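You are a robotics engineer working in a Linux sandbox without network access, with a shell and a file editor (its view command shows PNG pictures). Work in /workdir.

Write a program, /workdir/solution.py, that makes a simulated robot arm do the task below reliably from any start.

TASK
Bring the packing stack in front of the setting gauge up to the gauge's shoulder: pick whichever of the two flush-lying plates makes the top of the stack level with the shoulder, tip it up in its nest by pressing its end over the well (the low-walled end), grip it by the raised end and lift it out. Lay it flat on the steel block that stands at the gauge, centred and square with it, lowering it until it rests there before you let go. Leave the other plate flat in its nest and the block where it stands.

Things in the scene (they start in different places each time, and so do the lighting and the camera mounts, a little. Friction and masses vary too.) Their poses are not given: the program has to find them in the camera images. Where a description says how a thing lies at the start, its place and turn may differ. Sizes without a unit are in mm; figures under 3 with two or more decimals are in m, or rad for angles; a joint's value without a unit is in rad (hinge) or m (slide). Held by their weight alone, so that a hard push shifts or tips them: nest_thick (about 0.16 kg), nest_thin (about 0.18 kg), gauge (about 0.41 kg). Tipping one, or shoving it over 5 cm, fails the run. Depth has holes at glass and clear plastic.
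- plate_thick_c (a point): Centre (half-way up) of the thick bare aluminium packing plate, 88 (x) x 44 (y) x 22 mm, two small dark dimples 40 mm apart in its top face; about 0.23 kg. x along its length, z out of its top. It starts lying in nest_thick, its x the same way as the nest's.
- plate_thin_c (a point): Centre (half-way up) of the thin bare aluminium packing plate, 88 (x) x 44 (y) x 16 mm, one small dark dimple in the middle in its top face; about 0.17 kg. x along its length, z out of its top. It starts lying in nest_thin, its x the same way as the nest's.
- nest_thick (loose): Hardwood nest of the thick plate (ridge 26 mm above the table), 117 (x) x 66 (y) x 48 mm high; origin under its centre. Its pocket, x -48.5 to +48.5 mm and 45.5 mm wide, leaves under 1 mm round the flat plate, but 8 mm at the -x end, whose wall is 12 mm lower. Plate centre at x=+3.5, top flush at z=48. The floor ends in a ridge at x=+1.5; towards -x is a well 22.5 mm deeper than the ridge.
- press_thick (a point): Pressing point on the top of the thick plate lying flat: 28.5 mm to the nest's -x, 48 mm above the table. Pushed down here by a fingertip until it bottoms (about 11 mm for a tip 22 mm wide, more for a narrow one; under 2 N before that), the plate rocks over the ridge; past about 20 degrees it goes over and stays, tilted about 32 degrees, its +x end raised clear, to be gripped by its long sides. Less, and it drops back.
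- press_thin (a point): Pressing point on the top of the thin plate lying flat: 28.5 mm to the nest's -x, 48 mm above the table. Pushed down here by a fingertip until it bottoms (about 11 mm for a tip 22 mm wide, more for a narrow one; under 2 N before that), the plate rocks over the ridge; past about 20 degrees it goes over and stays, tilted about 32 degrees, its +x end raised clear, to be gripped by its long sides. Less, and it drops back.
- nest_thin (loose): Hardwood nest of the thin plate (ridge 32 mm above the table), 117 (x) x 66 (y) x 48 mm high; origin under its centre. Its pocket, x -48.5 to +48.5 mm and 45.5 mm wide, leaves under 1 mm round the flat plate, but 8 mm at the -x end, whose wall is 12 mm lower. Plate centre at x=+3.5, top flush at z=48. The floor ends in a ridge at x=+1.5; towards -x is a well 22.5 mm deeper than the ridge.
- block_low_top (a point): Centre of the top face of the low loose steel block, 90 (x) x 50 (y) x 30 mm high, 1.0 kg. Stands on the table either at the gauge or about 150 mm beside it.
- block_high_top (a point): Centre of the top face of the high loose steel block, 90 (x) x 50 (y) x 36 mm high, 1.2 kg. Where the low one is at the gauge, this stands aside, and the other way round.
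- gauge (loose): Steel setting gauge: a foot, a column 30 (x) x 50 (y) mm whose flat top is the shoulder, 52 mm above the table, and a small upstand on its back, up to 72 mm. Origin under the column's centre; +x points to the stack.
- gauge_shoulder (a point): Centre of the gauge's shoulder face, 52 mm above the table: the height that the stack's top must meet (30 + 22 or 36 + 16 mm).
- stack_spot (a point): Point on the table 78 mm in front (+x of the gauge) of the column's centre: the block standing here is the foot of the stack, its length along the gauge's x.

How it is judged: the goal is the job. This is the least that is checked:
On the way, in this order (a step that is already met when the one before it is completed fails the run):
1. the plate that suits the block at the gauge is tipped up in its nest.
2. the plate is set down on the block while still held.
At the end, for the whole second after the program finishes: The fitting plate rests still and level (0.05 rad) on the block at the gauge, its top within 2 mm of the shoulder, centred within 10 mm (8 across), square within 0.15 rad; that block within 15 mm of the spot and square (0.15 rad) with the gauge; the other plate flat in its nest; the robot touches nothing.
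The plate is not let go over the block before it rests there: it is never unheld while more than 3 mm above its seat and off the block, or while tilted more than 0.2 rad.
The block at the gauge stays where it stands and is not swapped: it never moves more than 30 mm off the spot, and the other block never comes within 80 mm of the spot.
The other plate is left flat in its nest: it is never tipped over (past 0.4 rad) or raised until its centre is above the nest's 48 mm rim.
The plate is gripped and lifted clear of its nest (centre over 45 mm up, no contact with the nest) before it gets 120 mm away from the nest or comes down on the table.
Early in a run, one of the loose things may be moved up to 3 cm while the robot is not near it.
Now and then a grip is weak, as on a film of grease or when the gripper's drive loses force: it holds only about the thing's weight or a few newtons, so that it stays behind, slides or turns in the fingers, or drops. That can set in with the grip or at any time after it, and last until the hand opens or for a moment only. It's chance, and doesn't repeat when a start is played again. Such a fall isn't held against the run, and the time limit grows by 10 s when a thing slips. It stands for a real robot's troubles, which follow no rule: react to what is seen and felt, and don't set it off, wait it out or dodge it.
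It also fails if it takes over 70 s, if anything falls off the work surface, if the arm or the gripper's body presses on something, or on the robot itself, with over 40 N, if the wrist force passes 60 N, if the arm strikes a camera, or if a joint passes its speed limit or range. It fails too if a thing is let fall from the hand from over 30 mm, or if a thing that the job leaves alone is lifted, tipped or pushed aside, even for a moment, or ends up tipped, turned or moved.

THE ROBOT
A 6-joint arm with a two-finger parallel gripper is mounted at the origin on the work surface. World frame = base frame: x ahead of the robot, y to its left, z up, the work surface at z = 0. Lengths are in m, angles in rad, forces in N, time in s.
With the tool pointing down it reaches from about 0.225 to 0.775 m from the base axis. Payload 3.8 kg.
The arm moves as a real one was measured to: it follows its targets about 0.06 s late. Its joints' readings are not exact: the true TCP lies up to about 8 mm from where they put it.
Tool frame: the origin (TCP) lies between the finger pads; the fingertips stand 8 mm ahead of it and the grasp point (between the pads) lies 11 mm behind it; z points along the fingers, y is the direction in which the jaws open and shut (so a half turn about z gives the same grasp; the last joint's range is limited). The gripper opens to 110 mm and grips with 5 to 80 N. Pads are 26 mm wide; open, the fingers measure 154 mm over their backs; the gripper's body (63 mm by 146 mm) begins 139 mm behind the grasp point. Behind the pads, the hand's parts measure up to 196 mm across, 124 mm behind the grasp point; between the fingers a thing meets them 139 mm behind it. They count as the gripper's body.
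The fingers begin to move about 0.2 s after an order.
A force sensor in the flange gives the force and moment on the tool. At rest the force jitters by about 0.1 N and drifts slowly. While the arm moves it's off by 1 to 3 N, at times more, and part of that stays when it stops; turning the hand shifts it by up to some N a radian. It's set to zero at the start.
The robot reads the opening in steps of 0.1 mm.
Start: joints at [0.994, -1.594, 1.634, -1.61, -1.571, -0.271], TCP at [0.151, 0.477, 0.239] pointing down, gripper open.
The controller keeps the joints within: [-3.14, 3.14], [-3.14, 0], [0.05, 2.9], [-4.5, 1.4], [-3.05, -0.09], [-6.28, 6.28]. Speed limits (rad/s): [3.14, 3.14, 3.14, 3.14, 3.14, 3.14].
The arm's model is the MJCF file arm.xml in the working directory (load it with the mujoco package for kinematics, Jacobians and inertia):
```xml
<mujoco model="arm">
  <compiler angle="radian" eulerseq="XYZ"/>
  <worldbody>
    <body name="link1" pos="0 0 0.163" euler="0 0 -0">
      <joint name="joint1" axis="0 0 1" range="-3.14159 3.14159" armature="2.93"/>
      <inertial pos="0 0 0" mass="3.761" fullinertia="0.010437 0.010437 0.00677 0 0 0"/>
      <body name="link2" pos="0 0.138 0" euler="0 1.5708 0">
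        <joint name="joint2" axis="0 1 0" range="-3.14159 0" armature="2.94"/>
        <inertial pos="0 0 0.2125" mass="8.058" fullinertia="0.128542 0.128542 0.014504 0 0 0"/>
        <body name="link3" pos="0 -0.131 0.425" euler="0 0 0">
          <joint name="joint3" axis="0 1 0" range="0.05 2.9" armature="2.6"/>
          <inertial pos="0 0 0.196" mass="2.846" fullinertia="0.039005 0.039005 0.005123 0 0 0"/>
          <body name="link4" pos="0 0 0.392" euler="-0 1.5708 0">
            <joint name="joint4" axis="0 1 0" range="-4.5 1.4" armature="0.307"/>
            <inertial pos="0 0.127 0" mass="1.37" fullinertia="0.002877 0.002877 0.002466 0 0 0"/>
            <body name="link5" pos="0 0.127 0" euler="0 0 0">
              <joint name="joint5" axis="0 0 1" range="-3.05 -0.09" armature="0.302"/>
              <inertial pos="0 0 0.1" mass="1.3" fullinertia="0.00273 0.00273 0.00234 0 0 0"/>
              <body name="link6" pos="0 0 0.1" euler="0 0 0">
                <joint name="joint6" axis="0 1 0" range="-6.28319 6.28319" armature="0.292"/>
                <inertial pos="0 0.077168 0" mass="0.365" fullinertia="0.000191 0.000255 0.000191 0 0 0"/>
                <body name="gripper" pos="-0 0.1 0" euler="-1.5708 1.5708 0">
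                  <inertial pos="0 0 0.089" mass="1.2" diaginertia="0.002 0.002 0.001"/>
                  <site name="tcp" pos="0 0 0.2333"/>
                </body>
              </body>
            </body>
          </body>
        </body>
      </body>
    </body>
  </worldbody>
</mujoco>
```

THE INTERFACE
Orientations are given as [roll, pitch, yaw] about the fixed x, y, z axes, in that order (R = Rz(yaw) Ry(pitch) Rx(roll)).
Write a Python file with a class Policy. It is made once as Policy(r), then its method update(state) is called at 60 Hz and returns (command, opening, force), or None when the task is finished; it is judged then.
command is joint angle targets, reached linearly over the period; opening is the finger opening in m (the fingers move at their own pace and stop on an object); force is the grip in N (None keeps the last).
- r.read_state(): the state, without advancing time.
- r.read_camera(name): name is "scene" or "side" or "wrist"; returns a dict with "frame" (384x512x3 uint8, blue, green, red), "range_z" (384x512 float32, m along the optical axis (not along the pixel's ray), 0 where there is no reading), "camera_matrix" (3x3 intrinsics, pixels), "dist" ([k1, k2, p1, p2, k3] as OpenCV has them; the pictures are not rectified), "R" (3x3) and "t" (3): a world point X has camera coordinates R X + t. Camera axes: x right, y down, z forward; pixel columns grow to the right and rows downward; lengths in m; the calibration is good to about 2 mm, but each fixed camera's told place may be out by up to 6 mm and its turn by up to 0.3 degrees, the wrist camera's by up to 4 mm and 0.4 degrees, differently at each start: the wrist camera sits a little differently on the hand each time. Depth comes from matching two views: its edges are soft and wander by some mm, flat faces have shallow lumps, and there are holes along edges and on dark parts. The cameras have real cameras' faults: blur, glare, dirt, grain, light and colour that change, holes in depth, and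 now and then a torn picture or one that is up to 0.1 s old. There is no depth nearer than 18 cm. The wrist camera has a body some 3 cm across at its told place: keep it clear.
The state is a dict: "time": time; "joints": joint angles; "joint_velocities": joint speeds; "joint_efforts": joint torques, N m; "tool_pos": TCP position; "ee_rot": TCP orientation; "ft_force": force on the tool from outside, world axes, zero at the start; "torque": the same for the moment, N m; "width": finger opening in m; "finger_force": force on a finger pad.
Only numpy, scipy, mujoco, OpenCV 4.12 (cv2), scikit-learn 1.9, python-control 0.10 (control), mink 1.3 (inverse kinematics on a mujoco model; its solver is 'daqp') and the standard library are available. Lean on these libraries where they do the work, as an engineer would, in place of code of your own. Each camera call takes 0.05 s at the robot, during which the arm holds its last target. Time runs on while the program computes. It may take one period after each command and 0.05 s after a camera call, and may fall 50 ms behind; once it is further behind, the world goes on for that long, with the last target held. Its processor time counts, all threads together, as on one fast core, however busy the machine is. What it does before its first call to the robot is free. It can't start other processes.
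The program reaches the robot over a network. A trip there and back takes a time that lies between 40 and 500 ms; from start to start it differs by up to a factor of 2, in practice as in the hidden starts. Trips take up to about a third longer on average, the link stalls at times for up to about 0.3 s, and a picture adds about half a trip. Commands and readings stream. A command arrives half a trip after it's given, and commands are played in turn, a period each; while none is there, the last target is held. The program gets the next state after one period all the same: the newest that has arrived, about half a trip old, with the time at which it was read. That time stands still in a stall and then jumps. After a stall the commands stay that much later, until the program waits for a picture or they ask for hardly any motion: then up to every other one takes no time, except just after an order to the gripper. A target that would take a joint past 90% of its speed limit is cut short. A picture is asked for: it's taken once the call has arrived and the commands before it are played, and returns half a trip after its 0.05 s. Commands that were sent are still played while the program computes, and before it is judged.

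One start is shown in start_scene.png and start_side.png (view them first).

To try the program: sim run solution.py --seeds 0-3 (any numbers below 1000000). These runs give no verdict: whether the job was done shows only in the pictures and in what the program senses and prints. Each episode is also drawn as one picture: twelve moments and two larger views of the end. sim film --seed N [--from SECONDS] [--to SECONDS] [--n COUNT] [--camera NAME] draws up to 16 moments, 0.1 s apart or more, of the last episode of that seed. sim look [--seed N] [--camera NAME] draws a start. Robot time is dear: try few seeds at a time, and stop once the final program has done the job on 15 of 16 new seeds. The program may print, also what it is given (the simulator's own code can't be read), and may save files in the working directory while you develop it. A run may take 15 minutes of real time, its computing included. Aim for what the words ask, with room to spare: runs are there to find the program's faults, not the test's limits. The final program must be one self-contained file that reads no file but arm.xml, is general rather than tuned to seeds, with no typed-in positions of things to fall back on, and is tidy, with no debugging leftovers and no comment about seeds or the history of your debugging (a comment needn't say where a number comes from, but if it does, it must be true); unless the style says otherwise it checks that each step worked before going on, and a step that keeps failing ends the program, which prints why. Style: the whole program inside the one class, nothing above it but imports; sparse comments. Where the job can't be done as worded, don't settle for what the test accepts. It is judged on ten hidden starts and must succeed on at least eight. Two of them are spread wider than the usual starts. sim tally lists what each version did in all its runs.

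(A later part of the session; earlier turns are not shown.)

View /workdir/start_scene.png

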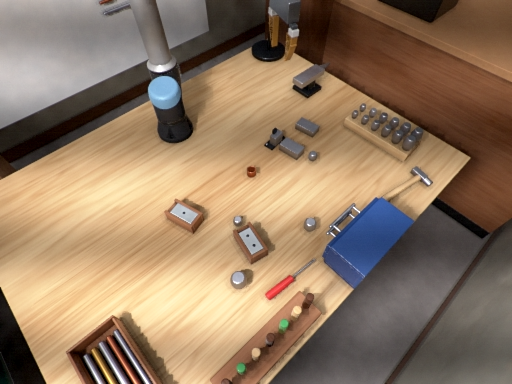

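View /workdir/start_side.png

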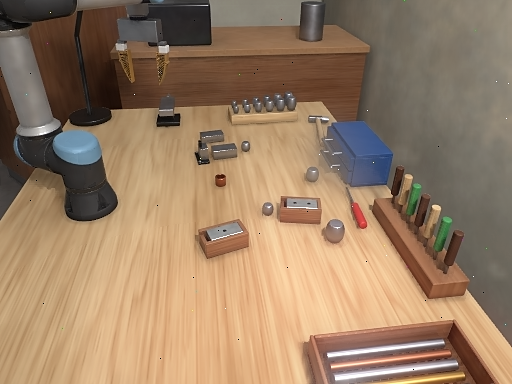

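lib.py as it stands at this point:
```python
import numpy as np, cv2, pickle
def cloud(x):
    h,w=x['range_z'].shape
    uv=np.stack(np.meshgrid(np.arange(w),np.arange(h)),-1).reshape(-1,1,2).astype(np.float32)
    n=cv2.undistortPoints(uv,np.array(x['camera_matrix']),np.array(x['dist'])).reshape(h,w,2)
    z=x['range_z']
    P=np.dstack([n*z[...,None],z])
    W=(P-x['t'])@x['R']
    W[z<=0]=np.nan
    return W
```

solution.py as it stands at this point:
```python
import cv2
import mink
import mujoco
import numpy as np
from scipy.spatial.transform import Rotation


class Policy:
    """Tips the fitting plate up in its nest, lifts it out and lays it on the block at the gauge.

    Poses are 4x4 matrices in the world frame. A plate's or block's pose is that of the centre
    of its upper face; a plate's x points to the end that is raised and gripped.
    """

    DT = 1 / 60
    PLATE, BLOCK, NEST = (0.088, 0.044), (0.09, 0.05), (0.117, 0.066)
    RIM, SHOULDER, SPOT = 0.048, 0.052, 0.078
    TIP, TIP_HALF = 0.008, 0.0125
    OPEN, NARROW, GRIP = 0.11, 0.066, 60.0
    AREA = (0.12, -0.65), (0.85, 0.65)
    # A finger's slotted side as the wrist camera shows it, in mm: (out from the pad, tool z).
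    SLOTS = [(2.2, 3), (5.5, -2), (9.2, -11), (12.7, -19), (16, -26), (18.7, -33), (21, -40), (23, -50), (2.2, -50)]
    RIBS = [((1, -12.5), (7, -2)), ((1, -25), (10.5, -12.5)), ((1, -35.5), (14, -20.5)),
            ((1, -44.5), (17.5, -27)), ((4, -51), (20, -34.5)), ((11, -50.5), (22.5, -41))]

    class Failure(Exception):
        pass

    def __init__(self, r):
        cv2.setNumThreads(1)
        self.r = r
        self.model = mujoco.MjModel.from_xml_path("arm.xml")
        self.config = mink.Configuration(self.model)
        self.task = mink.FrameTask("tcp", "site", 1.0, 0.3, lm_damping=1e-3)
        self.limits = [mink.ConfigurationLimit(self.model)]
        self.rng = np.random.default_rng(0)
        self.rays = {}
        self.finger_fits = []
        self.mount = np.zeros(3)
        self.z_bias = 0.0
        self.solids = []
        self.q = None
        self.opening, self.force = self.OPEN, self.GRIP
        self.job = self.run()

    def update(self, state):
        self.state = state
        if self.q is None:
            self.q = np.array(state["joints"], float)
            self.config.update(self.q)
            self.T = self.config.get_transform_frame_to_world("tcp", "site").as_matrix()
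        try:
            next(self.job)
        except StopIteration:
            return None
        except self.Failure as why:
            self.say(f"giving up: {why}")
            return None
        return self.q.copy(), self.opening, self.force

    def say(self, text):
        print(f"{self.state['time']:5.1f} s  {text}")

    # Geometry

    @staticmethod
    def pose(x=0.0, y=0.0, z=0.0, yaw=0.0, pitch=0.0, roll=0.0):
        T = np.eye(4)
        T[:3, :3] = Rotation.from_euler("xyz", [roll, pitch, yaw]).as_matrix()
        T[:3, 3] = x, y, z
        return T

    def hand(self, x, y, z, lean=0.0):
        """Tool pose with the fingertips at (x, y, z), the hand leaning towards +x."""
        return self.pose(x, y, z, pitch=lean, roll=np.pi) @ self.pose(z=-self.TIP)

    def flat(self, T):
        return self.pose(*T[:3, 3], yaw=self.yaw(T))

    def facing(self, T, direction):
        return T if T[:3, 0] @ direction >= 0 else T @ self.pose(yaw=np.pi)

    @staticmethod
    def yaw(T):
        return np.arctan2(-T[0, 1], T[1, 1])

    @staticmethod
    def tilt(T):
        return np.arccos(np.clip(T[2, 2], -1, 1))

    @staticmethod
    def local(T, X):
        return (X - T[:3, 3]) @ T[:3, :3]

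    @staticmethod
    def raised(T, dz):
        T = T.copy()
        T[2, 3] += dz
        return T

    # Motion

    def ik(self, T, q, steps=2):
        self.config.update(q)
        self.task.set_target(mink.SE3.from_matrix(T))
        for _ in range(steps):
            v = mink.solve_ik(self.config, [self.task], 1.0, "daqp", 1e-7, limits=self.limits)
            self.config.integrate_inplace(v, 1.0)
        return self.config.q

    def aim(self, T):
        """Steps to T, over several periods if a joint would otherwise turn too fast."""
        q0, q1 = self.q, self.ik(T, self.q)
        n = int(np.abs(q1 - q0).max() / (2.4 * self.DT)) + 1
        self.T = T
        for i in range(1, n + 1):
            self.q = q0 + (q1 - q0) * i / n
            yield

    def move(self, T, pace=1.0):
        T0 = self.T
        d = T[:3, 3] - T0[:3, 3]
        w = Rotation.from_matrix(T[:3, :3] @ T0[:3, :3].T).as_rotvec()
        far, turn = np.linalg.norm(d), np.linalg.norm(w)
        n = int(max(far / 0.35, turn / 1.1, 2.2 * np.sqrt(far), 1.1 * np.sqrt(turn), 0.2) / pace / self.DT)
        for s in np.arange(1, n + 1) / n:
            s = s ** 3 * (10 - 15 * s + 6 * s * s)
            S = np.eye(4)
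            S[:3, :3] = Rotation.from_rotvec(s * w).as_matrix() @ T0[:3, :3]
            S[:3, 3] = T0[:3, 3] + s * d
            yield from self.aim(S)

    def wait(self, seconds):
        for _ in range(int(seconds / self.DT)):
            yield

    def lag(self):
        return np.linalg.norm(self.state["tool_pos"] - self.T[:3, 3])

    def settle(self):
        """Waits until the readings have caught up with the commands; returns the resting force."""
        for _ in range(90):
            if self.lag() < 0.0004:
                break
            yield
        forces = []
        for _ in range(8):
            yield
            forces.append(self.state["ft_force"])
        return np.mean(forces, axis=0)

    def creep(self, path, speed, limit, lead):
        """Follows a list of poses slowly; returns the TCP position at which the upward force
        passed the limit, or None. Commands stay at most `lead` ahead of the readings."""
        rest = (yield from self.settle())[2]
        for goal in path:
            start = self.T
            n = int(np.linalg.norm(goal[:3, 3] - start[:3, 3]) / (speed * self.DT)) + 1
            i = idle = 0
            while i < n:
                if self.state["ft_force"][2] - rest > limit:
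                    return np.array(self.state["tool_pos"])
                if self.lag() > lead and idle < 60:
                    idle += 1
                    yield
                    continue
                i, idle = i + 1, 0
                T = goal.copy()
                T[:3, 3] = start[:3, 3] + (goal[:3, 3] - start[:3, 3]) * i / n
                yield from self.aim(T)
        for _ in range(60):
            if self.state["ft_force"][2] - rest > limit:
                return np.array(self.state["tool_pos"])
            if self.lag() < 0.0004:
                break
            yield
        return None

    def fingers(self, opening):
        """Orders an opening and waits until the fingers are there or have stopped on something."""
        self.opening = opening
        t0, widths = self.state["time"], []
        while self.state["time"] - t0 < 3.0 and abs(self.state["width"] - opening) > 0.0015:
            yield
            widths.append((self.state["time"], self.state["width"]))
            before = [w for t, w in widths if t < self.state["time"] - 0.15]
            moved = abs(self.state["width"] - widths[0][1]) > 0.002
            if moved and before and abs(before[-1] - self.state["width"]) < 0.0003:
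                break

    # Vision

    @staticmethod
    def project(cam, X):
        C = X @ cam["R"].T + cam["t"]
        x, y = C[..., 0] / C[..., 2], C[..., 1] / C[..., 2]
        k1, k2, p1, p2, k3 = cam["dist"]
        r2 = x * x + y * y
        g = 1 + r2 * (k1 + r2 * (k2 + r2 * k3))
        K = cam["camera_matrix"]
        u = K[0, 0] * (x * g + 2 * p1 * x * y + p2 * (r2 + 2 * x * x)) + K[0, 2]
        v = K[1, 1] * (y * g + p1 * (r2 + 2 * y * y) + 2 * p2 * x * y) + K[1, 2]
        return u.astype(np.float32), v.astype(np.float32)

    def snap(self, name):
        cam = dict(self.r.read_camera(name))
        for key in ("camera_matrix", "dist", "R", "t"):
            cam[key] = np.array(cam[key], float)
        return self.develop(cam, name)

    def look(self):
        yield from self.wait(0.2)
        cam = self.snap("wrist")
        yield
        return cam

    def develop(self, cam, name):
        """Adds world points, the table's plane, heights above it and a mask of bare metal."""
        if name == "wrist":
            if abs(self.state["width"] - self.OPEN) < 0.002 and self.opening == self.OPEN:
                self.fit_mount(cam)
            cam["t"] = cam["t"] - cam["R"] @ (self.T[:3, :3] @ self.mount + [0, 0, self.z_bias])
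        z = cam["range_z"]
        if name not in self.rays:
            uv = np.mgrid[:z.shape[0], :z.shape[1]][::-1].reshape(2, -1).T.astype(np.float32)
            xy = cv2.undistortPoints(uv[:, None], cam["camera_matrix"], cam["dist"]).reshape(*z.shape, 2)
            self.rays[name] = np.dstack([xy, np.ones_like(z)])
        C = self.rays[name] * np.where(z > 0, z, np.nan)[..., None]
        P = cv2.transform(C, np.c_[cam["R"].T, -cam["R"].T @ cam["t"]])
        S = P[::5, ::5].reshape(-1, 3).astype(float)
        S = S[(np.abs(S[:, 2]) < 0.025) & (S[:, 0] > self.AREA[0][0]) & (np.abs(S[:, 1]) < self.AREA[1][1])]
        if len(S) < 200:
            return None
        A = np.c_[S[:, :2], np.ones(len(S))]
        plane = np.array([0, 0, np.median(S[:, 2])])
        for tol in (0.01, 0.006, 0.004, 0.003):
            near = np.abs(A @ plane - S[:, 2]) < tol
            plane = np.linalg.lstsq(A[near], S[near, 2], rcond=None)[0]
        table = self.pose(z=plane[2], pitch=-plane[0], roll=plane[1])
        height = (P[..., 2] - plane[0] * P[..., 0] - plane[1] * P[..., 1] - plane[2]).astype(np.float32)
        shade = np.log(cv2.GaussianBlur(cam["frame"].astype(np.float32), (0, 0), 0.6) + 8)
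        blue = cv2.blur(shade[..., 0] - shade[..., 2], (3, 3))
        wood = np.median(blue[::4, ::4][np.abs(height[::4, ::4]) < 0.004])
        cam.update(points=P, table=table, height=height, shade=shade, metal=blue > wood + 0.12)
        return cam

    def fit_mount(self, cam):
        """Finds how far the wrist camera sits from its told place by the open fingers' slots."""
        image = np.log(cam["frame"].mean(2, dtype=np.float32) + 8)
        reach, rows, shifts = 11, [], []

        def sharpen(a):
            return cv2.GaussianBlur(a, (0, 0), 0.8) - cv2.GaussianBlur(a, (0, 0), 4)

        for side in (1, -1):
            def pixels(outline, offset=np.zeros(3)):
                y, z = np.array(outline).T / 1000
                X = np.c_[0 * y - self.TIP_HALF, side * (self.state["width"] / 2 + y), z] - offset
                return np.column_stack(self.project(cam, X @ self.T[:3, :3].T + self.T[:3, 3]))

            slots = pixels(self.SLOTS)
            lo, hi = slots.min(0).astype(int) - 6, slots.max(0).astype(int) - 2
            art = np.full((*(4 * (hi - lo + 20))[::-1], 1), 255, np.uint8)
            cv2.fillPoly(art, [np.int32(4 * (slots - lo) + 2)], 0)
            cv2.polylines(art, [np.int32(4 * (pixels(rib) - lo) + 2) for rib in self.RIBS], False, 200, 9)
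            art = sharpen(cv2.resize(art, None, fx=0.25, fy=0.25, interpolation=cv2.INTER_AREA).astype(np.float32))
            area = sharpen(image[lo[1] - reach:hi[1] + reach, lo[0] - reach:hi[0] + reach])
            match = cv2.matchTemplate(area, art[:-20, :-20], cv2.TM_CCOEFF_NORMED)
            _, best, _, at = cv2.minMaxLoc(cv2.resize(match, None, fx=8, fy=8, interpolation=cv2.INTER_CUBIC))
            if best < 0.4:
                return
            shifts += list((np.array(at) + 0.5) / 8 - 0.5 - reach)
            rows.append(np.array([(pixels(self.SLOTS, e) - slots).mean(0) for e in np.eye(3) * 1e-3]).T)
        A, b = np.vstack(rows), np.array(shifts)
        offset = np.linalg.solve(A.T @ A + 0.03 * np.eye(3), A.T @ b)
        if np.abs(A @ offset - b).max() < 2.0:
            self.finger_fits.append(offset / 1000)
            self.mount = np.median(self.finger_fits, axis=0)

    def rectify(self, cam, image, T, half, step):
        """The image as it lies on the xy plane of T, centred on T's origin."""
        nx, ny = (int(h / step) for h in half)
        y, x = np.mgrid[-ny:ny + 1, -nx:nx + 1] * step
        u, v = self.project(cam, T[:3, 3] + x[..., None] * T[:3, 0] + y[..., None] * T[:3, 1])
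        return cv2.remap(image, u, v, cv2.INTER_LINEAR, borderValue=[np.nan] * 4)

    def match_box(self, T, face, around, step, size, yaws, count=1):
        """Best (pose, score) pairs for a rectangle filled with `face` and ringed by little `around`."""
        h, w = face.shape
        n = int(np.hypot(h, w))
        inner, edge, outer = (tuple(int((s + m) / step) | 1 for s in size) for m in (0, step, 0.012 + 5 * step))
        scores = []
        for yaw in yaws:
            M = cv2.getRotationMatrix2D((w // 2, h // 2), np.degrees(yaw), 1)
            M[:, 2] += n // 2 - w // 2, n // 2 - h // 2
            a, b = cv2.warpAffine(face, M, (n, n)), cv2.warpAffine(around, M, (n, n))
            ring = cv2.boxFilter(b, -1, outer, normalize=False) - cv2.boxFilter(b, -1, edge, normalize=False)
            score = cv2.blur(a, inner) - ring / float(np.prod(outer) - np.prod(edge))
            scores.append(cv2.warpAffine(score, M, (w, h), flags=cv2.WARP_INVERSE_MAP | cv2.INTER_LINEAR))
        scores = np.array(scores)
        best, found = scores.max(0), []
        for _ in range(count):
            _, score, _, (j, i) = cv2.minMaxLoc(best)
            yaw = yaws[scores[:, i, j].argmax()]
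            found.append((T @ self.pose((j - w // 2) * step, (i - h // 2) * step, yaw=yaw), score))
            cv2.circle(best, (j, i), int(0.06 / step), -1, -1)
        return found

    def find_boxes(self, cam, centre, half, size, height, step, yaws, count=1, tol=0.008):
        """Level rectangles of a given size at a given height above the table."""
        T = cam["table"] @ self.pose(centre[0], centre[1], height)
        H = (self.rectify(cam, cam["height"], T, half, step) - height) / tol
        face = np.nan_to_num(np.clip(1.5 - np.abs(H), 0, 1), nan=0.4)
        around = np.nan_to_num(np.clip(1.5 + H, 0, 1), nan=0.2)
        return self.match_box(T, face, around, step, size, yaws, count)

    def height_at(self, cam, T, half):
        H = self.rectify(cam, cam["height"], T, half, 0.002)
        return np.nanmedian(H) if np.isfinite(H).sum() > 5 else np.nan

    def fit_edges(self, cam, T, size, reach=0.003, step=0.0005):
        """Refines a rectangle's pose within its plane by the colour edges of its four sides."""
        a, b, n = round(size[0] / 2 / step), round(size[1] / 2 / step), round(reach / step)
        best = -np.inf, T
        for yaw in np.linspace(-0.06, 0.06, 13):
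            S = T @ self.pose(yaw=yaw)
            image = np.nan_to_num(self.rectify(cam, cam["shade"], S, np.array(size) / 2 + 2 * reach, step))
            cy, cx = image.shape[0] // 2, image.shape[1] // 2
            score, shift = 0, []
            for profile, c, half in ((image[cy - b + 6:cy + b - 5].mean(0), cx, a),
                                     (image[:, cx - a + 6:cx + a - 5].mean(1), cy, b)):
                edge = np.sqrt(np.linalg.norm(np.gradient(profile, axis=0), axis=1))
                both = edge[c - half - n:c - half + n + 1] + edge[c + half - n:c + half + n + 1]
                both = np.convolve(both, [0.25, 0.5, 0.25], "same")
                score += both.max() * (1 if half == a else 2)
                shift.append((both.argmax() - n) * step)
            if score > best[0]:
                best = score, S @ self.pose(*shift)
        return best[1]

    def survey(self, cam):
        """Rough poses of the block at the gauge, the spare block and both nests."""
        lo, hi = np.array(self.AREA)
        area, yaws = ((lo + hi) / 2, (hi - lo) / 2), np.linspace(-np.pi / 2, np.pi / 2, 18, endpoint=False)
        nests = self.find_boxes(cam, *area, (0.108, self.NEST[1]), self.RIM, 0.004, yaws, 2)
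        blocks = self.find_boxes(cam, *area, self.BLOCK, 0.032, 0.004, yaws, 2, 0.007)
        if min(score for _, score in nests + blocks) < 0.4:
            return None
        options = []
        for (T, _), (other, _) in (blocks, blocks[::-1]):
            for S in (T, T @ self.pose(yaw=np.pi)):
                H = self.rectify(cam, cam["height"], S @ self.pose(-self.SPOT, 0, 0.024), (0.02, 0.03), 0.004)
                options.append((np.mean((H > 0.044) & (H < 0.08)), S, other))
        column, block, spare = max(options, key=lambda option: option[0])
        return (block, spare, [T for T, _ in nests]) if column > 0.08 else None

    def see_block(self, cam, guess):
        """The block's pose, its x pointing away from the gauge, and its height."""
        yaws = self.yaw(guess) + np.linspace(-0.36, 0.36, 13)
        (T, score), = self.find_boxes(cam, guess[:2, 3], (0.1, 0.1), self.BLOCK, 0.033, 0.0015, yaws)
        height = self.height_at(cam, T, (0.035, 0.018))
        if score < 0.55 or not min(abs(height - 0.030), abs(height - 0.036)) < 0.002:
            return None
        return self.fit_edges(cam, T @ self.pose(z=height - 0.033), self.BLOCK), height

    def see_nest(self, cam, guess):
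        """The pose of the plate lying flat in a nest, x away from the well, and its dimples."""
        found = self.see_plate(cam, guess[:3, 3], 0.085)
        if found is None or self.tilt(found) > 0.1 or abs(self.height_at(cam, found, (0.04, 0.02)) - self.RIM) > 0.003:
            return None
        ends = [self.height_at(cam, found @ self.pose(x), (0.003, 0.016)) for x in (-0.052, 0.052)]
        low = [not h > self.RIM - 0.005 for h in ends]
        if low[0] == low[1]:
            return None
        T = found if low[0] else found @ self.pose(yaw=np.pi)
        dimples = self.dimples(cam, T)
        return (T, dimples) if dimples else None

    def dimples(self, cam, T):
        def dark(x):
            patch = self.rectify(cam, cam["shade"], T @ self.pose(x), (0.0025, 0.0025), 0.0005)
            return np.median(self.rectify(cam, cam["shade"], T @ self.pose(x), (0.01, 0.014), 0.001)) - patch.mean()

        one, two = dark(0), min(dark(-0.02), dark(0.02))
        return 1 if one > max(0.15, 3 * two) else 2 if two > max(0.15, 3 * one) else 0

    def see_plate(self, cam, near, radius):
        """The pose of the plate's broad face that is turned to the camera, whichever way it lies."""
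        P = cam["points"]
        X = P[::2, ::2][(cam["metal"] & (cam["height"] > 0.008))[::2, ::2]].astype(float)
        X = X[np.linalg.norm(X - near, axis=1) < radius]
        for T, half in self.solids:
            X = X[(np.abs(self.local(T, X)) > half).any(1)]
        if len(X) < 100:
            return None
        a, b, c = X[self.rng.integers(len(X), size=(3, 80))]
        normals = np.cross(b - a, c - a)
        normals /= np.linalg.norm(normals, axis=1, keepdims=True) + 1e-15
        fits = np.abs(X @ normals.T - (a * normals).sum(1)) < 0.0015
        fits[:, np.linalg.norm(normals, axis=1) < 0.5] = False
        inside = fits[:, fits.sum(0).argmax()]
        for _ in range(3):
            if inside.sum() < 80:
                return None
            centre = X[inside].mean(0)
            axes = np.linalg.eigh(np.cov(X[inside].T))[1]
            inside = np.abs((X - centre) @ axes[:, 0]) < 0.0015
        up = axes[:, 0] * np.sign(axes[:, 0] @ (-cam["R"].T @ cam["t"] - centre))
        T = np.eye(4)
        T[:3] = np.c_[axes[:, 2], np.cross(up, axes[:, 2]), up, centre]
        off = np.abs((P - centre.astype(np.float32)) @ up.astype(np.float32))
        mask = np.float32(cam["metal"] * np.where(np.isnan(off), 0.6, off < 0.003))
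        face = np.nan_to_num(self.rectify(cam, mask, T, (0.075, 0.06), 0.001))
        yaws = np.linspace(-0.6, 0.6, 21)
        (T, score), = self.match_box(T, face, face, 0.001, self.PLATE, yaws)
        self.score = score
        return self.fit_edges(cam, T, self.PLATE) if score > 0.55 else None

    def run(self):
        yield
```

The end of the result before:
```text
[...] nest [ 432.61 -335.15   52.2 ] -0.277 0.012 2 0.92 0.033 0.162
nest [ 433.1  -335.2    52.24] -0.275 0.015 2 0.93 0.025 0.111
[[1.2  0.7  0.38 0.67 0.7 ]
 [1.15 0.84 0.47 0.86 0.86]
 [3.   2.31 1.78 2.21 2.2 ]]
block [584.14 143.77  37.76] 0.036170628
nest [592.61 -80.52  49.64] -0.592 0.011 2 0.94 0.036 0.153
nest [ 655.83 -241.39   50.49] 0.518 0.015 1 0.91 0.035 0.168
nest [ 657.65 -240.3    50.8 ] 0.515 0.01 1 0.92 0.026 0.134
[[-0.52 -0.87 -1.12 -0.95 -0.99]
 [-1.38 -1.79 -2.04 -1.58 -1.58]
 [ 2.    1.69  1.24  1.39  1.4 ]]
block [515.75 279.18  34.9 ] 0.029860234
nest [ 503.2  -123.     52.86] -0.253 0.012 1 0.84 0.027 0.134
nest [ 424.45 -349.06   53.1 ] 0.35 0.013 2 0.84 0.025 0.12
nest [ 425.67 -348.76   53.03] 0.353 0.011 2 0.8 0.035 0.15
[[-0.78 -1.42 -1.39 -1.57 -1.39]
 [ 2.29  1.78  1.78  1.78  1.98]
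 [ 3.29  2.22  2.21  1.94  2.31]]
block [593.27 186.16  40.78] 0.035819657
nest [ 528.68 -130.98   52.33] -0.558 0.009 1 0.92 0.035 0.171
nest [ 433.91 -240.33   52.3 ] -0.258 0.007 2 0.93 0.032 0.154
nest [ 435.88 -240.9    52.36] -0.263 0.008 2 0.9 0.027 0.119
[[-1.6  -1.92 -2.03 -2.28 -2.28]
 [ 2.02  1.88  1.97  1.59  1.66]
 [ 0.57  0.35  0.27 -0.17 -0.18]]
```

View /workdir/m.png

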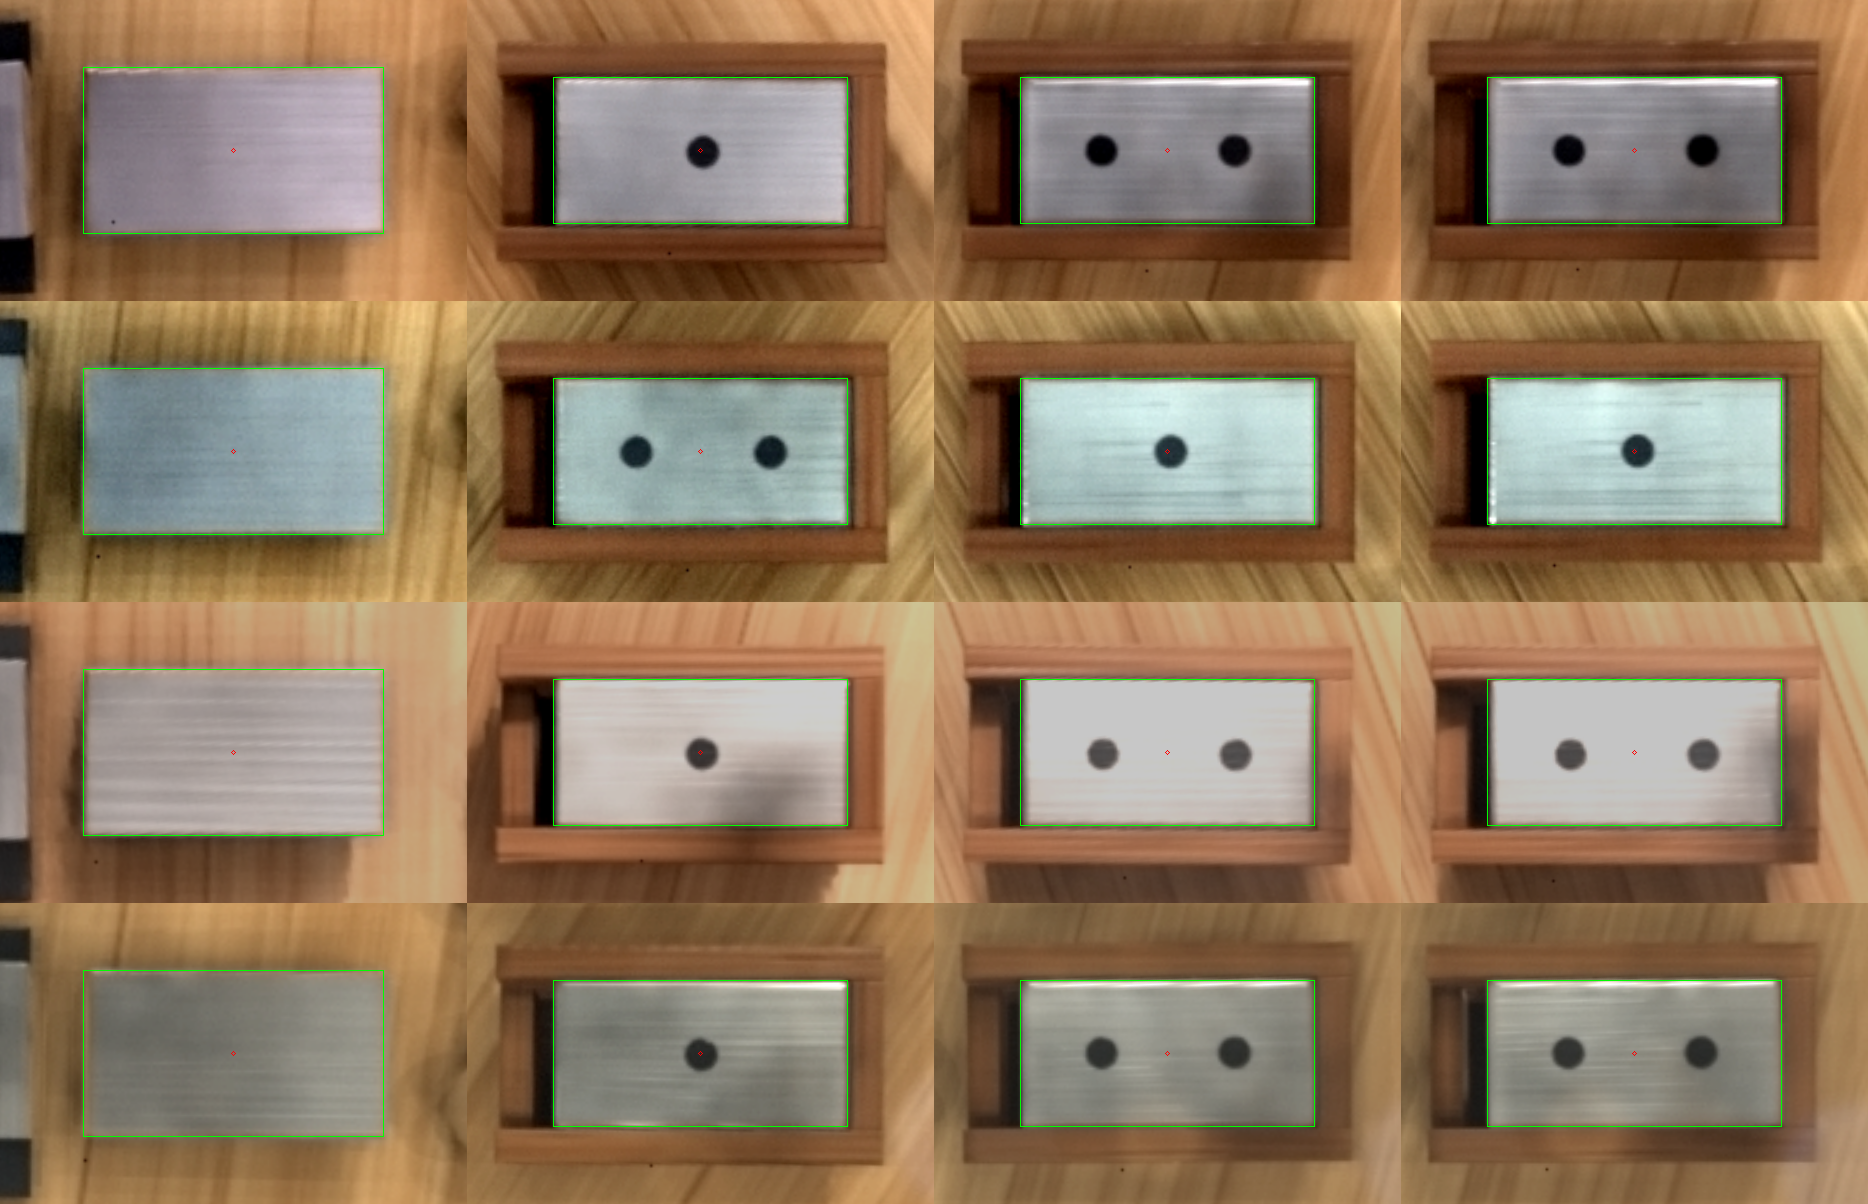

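```bash
cd /workdir; python - <<'E'
s=open('solution.py').read()
s=s[:s.index("    def run(self):")]
s=s.replace('''        T0 = self.T
        d = T[:3, 3] - T0[:3, 3]
        w = Rotation.from_matrix(T[:3, :3] @ T0[:3, :3].T).as_rotvec()
        far, turn = np.linalg.norm(d), np.linalg.norm(w)
''','''        T0 = self.T
        d = T[:3, 3] - T0[:3, 3]
        spin = (self.yaw(T) - self.yaw(T0) + np.pi) % (2 * np.pi) - np.pi
        swing = np.arctan2(T[1, 3], T[0, 3]) - np.arctan2(T0[1, 3], T0[0, 3])
        if abs(self.q[5] + swing - spin) > 5.9:
            spin += 2 * np.pi * np.sign(self.q[5])
        w = Rotation.from_matrix((self.pose(yaw=-spin) @ T)[:3, :3] @ T0[:3, :3].T).as_rotvec()
        far, turn = np.linalg.norm(d), max(np.linalg.norm(w), abs(swing - spin))
''').replace('''            S = np.eye(4)
            S[:3, :3] = Rotation.from_rotvec(s * w).as_matrix() @ T0[:3, :3]
''','''            S = self.pose(yaw=s * spin)
            S[:3, :3] = S[:3, :3] @ Rotation.from_rotvec(s * w).as_matrix() @ T0[:3, :3]
''').replace("0.11, 0.066, 60.0","0.11, 0.068, 60.0")
s+='''    # The job

    def observe(self, see, what, tries=3):
        """Looks with the wrist camera until `see` makes sense of a picture."""
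        home = self.T
        for i in range(tries):
            if i:
                yield from self.move(self.raised(home, 0.01) @ self.pose(0.015, 0.015 * (-1) ** i))
            cam = yield from self.look()
            found = see(cam) if cam else None
            if found is not None:
                return found
        if what:
            raise self.Failure(f"cannot make out {what}")

    def run(self):
        for name in ("scene", "scene", "side", "scene"):
            self.overview = self.snap(name)
            found = self.survey(self.overview) if self.overview else None
            yield
            if found:
                break
        else:
            raise self.Failure("cannot find the gauge, the blocks and the nests")
        block, self.spare, nests = found
        yield from self.move(self.flat(block) @ self.hand(0.04, 0, 0.095))
        self.block, height = yield from self.observe(lambda cam: self.see_block(cam, block), "the block at the gauge")
        self.thickness, wanted = (0.022, 2) if height < 0.033 else (0.016, 1)
        self.say(f"block {height * 1000:.1f} mm high: the {self.thickness * 1000:.0f} mm plate fits")
        nests.sort(key=lambda T: np.linalg.norm(T[:3, 3] - block[:3, 3]))
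        for nest, self.other in (nests, nests[::-1]):
            yield from self.move(self.flat(nest) @ self.hand(0.06, 0, 0.06))
            self.nest, dimples = yield from self.observe(lambda cam: self.see_nest(cam, nest), "a nest's plate")
            if dimples == wanted:
                break
        else:
            raise self.Failure("neither plate has the fitting one's dimples")
        plate = yield from self.tip_up(self.nest)
        yield from self.grip_raised(plate)
        yield from self.place()

    def tip_up(self, plate):
        F = self.flat(plate)
        self.opening = 0.0
        yield from self.move(F @ self.hand(0, 0, 0.025))
        yield from self.fingers(0.0)
        yield from self.move(F @ self.hand(0, 0, 0.004))
        touch = yield from self.creep([F @ self.hand(0, 0, -0.006)], 0.005, 2.5, 0.0012)
        if touch is None:
            raise self.Failure("no touch")
        error = touch[2] - self.TIP - F[2, 3]
        self.say(f"touch error {error*1000:.2f}")
        self.z_bias += error
        F = self.raised(F, error)
        self.nest = F
        yield from self.move(F @ self.hand(0, 0, 0.003))
        # The tip does not slide on the plate, so its leading edge must follow an arc about the ridge.
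        ridge = self.pose(-0.002, 0, -self.thickness)
        edge = np.array([-0.032 + self.TIP_HALF, 0, 0, 1]) - ridge[:, 3]
        arc = [ridge[:3, 3] + (self.pose(pitch=-a) @ edge)[:3] - [self.TIP_HALF, 0, 0] for a in np.linspace(0, 0.44, 6)]
        path = [F @ self.hand(*p) for p in arc]
        yield from self.move(self.raised(path[0], 0.002))
        touch = yield from self.creep(path, 0.012, 5.0, 0.005)
        self.say(f"pressed {touch}")
        self.opening = self.NARROW
        yield from self.move(self.raised(self.T, 0.05),1.3)
        yield from self.move(F @ self.hand(0.035, 0, 0.045, -0.24))
        plate = yield from self.observe(lambda cam: self.see_plate(cam, F[:3, 3], 0.07), "the tipped plate")
        plate = self.facing(plate, F[:3, 0])
        self.say(f"tilt {self.tilt(plate):.3f} {self.local(F, plate[:3,3])*1000} yaw {self.yaw(plate)-self.yaw(F):.3f}")
        return plate

    def grip_raised(self, plate):
        tilt = self.tilt(plate)
        lean = np.clip(tilt - 0.31, 0, 0.45)
        depth = self.thickness * 0.47
        z = self.nest[2, 3] + 0.002 + self.TIP_HALF * np.sin(lean) - plate[2, 3]
        x = (z * np.cos(tilt) + depth) / np.sin(tilt)
        T = self.flat(plate) @ self.hand(x, 0, z, -lean)
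        yield from self.move(T @ self.pose(z=-0.025))
        yield from self.move(T)
        f0 = yield from self.settle()
        yield from self.fingers(0.0)
        f1 = yield from self.settle()
        self.say(f"grip {self.state['width']} {self.state['finger_force']} df {(f1-f0)@T[:3,:3]} x {x}")
        self.held = np.linalg.inv(T) @ plate
        yield from self.move(self.flat(plate) @ self.hand(x + 0.002, 0, z + 0.015, -lean))
        cam = yield from self.look()
        self.in_hand(cam)
        yield from self.move(self.raised(self.T, 0.065))

    def in_hand(self, cam):
        expected = self.T @ self.held
        plate = self.see_plate(cam, expected[:3, 3], 0.06)
        plate = self.facing(plate, expected[:3, 0])
        D = np.linalg.inv(expected) @ plate
        self.say(f"in hand {D[:3,3]*1000} {Rotation.from_matrix(D[:3,:3]).as_rotvec()} score {self.score:.2f}")
        self.held = np.linalg.inv(self.T) @ plate

    def place(self):
        grasp = np.linalg.inv(self.held)
        yield from self.move(self.flat(self.block) @ self.pose(0.01, -0.07, 0.10) @ grasp)
        cam = yield from self.look()
        self.in_hand(cam)
        self.block, height = self.see_block(cam, self.block)
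        seat = self.block @ self.pose(z=self.thickness)
        T = seat @ np.linalg.inv(self.held)
        yield from self.move(self.raised(T, 0.04))
        yield from self.move(self.raised(T, 0.004))
        touch = yield from self.creep([self.raised(T, -0.005)], 0.005, 4.0, 0.0012)
        self.say(f"contact {touch is not None and (touch[2]-T[2,3])*1000}")
        cam = yield from self.look()
        self.in_hand(cam)
        self.say(f"force {self.state['ft_force']}")
        yield from self.fingers(self.NARROW)
        yield from self.move(self.T @ self.pose(z=-0.04))
        yield from self.move(self.flat(seat) @ self.hand(0.06, 0, 0.06))
        cam = yield from self.look()
        plate = self.see_plate(cam, seat[:3, 3], 0.06)
        D = np.linalg.inv(seat) @ self.facing(plate, seat[:3, 0])
        self.say(f"final {D[:3,3]*1000} {Rotation.from_matrix(D[:3,:3]).as_rotvec()} score {self.score:.2f}")
'''
open('solution.py','w').write(s)
E
cat > tail.py <<'E'

import pickle, os, traceback, copy
np.set_printoptions(precision=3, suppress=True)
Base = Policy
class Policy(Base):
    def __init__(s, r):
        s.log=[]; s.tr=[]; s.tag=os.urandom(2).hex(); print('tag',s.tag)
        super().__init__(r)
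    def develop(s, cam, name):
        s.log.append(dict(cam=copy.copy(cam),name=name,T=s.T.copy(),st=s.state,opening=s.opening))
        out=super().develop(cam,name)
        s.log[-1].update(t=cam['t'].copy())
        return out
    def hook(s,out): return out
    def update(s, st):
        try: out=super().update(st)
        except Exception: print(traceback.format_exc()); out=None
        s.tr.append(np.r_[st['time'],s.T[:3,3],st['tool_pos'],st['ft_force'],st['width'],st['finger_force']])
        if out is None:
            pickle.dump((s.log,np.array(s.tr)),open(f'data/r_{s.tag}.pkl','wb'))
            return None
        return s.hook(out)
E
cat > show.py <<'E'
import sys,pickle,numpy as np,cv2
import matplotlib; matplotlib.use('agg'); import matplotlib.pyplot as p
rows=[]; tags=sys.argv[1:]
f,a=p.subplots(2*len(tags),1,figsize=(20,5.5*len(tags)))
for k,t in enumerate(tags):
  log,tr=pickle.load(open(f'data/r_{t}.pkl','rb'))
  ims=[]
  for l in log:
    if l['name']=='wrist':
      im=l['cam']['frame'][:300,70:390].copy(); cv2.putText(im,f"{t} {l['st']['time']:.1f}",(3,15),0,.5,(0,255,0)); ims.append(im)
  while len(ims)%6: ims.append(ims[0]*0)
  rows+=[np.hstack(ims[i:i+6]) for i in range(0,len(ims),6)]
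  a[2*k].plot(tr[:,0],tr[:,7:10]); a[2*k].grid()
  a[2*k+1].plot(tr[:,0],np.c_[tr[:,[3,6,10]]*1e3,tr[:,11]]); a[2*k+1].grid(); a[2*k+1].set_ylim(-5,150)
cv2.imwrite('m.png',np.vstack(rows)); p.tight_layout(); p.savefig('m2.png',dpi=90)
E
cat solution.py tail.py > dev.py; sim run dev.py --seeds 0-1
```

```text
seed 0: ran (30.12 s, 1.11 s of it while the program computed)
  peaks (forces smoothed over 0.04 s; joint_speed as a share of its limit): {'wrist_N': 15.05, 'joint_speed': 0.65}
  printed:
    tag 97d6
      4.4 s  block 29.9 mm high: the 22 mm plate fits
     11.6 s  touch error -1.19
     14.3 s  pressed None
     15.9 s  tilt 0.555 [-12.2     0.269  -2.716] yaw 0.011
     17.9 s  grip 0.041076 59.96963828802109 df [-0.384 -0.067  0.036] x 0.03211638861593338
     18.9 s  in hand [-1.719  0.938 -0.616] [ 0.003 -0.005 -0.016] score 0.81
     21.7 s  in hand [ 0.991 -1.231 -0.399] [-0.001 -0.004  0.003] score 0.76
     25.3 s  contact -0.7219509999488033
     26.0 s  in hand [0.033 0.298 1.29 ] [-0.001 -0.001 -0.003] score 0.75
     26.0 s  force [-11.26   -8.178  16.165]
     28.4 s  final [ 1.249 -0.679  0.308] [-0.01   0.    -0.009] score 0.77
seed 1: ran (22.89 s, 1.09 s of it while the program computed)
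  peaks (forces smoothed over 0.04 s; joint_speed as a share of its limit): {'wrist_N': 7.0, 'joint_speed': 0.66}
  printed:
    tag 9e85
      4.8 s  block 36.1 mm high: the 16 mm plate fits
     11.4 s  touch error 1.98
     13.9 s  pressed None
     15.5 s  tilt 0.557 [-7.164  0.233 -0.848] yaw -0.030
     17.8 s  grip 0.041706 11.828675377182662 df [-0.248 -0.081  0.622] x 0.02370377184644771
     18.8 s  in hand [-19.274   0.65  -11.617] [ 0.003  0.008 -0.008] score 0.76
    Traceback (most recent call last):
      File "/workdir/dev.py", line 559, in update
        try: out=super().update(st)
                 ~~~~~~~~~~~~~~^^^^
      File "/workdir/dev.py", line 53, in update
        next(self.job)
        ~~~~^^^^^^^^^^
      File "/workdir/dev.py", line 462, in run
        yield from self.place()
      File "/workdir/dev.py", line 526, in place
        self.in_hand(cam)
        ~~~~~~~~~~~~^^^^^
      File "/workdir/dev.py", line 517, in in_hand
        plate = self.facing(plate, expected[:3, 0])
      File "/workdir/dev.py", line 81, in facing
        return T if T[:3, 0] @ direction >= 0 else T @ self.pose(yaw=np.pi)
                    ~^^^^^^^
    TypeError: 'NoneType' object is not subscriptable
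seed 0 drawn, picture: /workdir/pics/film_16_0.png
seed 1 drawn, picture: /workdir/pics/film_16_1.png
2 run
```

```bash
cd /workdir; python show.py 97d6 9e85
```

View /workdir/m.png

View /workdir/m2.png

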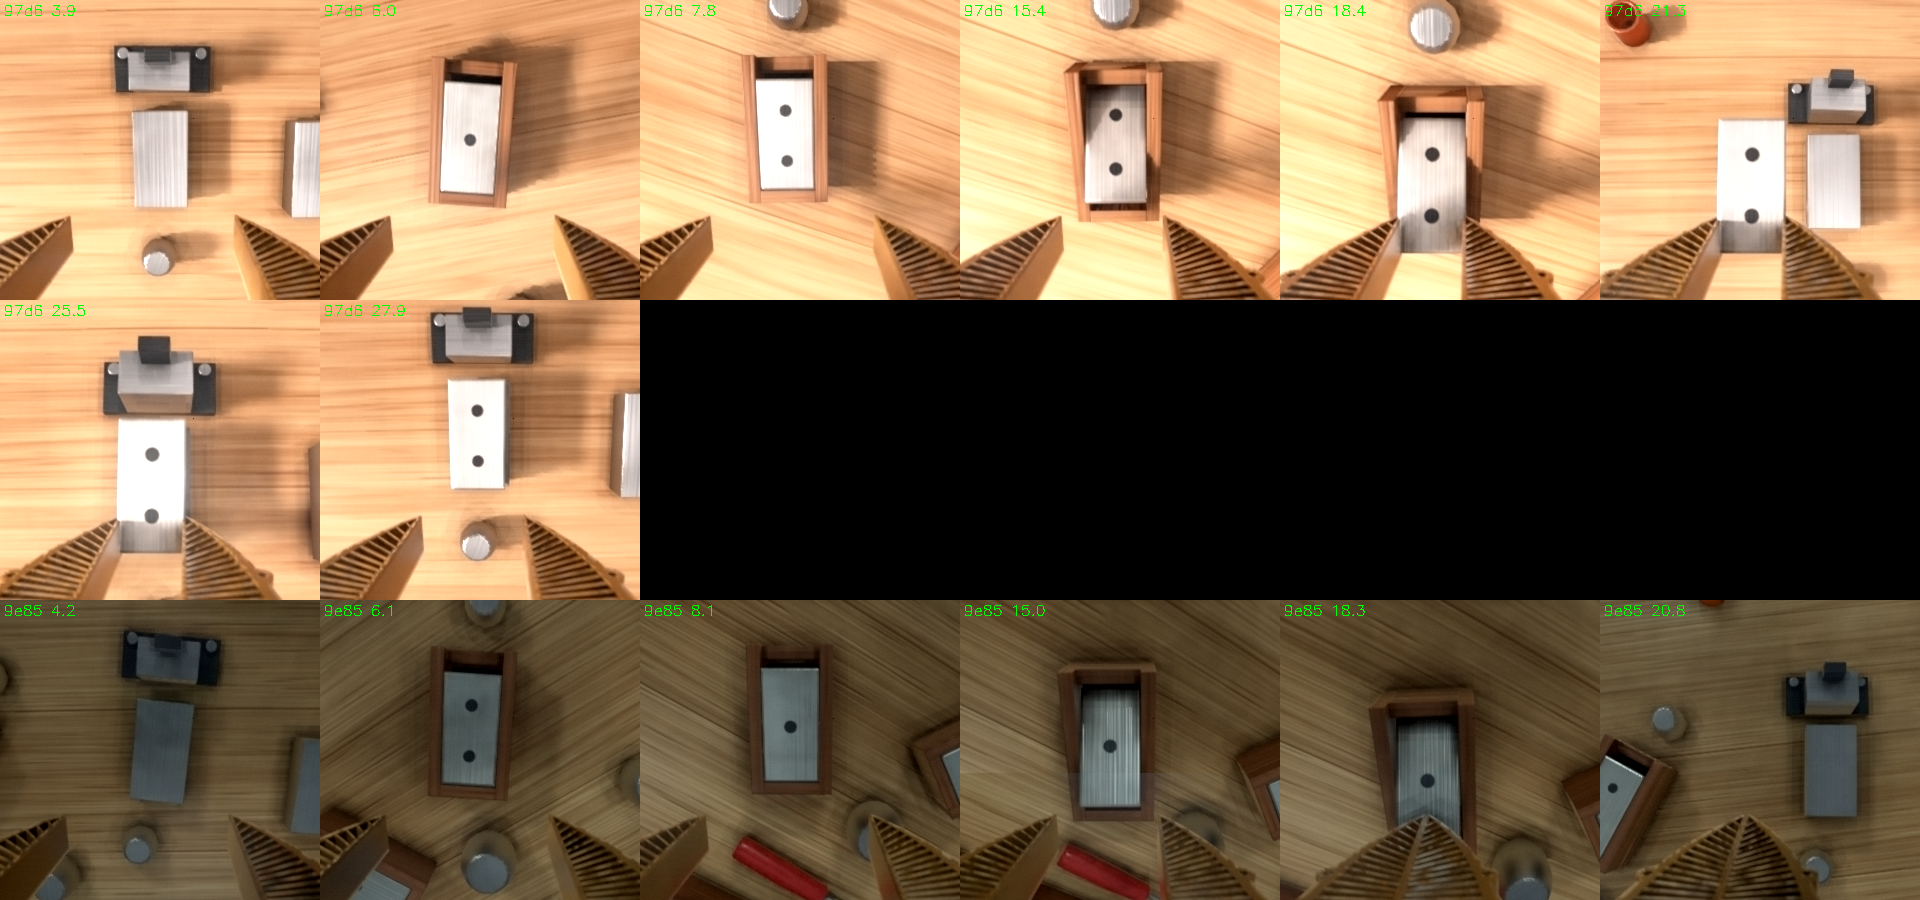

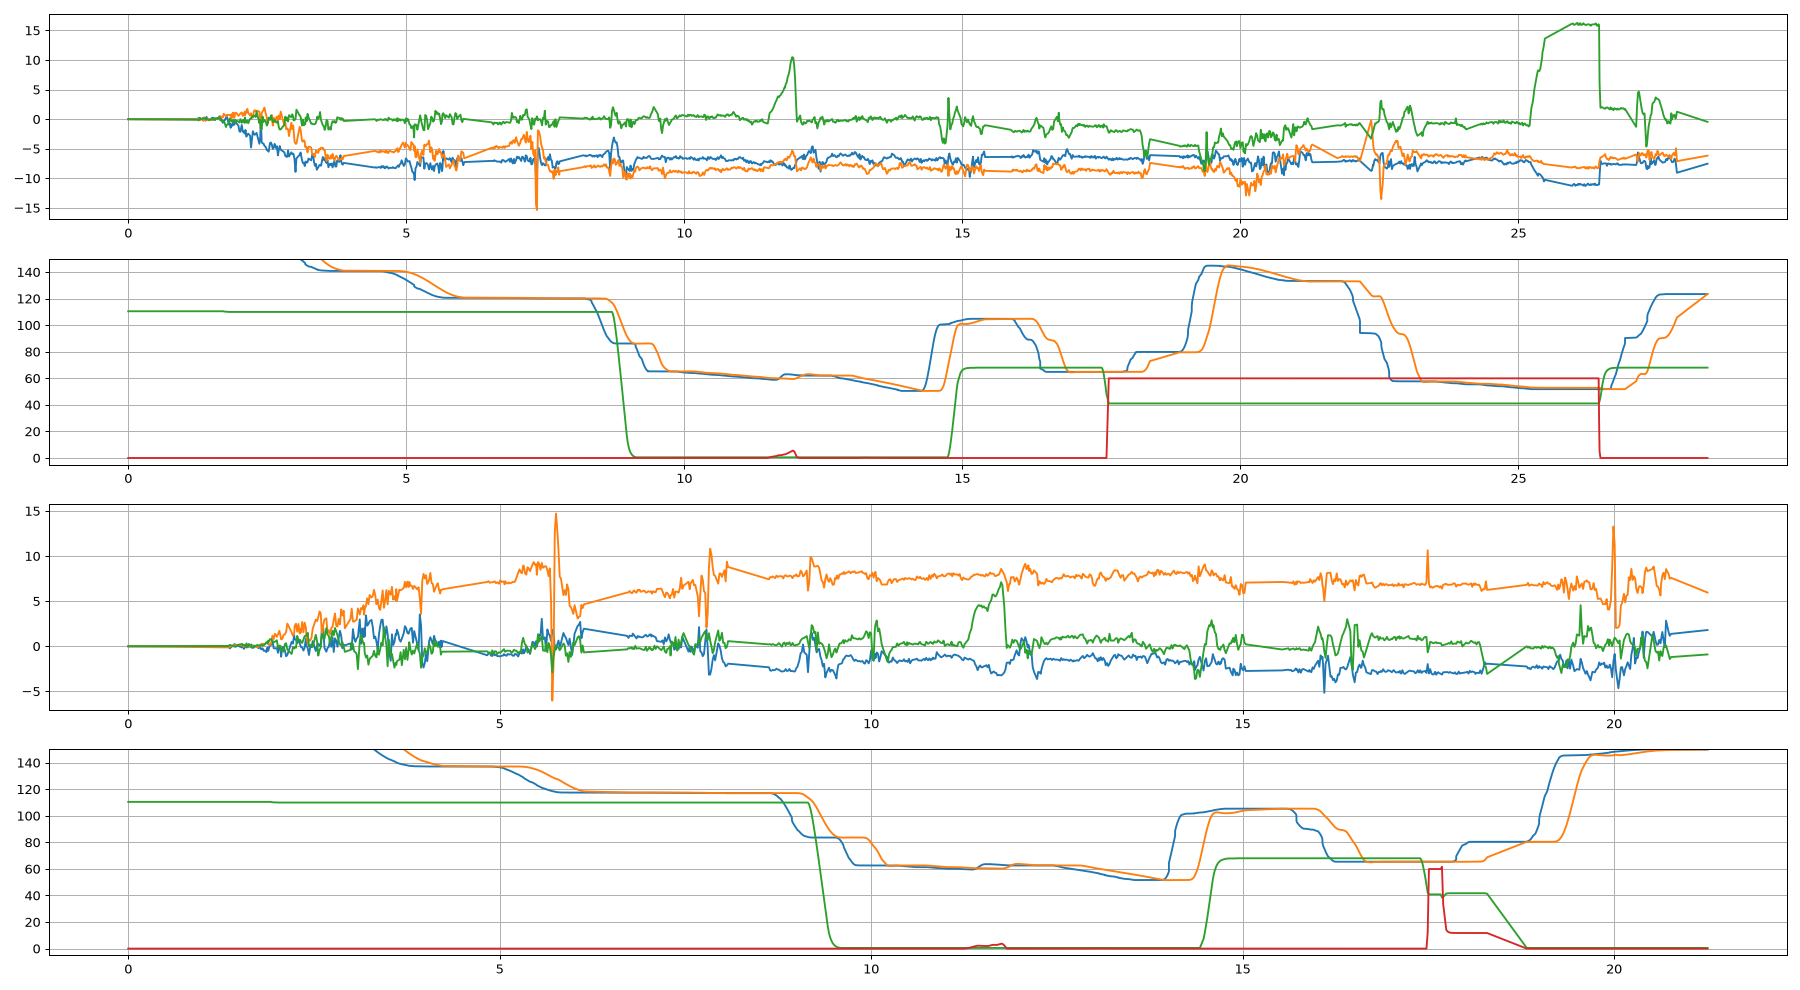

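```bash
cd /workdir; cat > t8.py <<'E'
from lib import *
log,tr=pickle.load(open('data/r_9e85.pkl','rb'))
c=log[4]['cam']; z=c['range_z']
a=(c['frame']*2.2).clip(0,255).astype(np.uint8); b=cv2.applyColorMap(((z-.2)/.15*255).clip(0,255).astype(np.uint8),cv2.COLORMAP_TURBO)
cv2.imwrite('m.png',cv2.resize(np.hstack([a,b]),None,fx=1.9,fy=1.9,interpolation=cv2.INTER_CUBIC))
E
python t8.py
```

View /workdir/m.png

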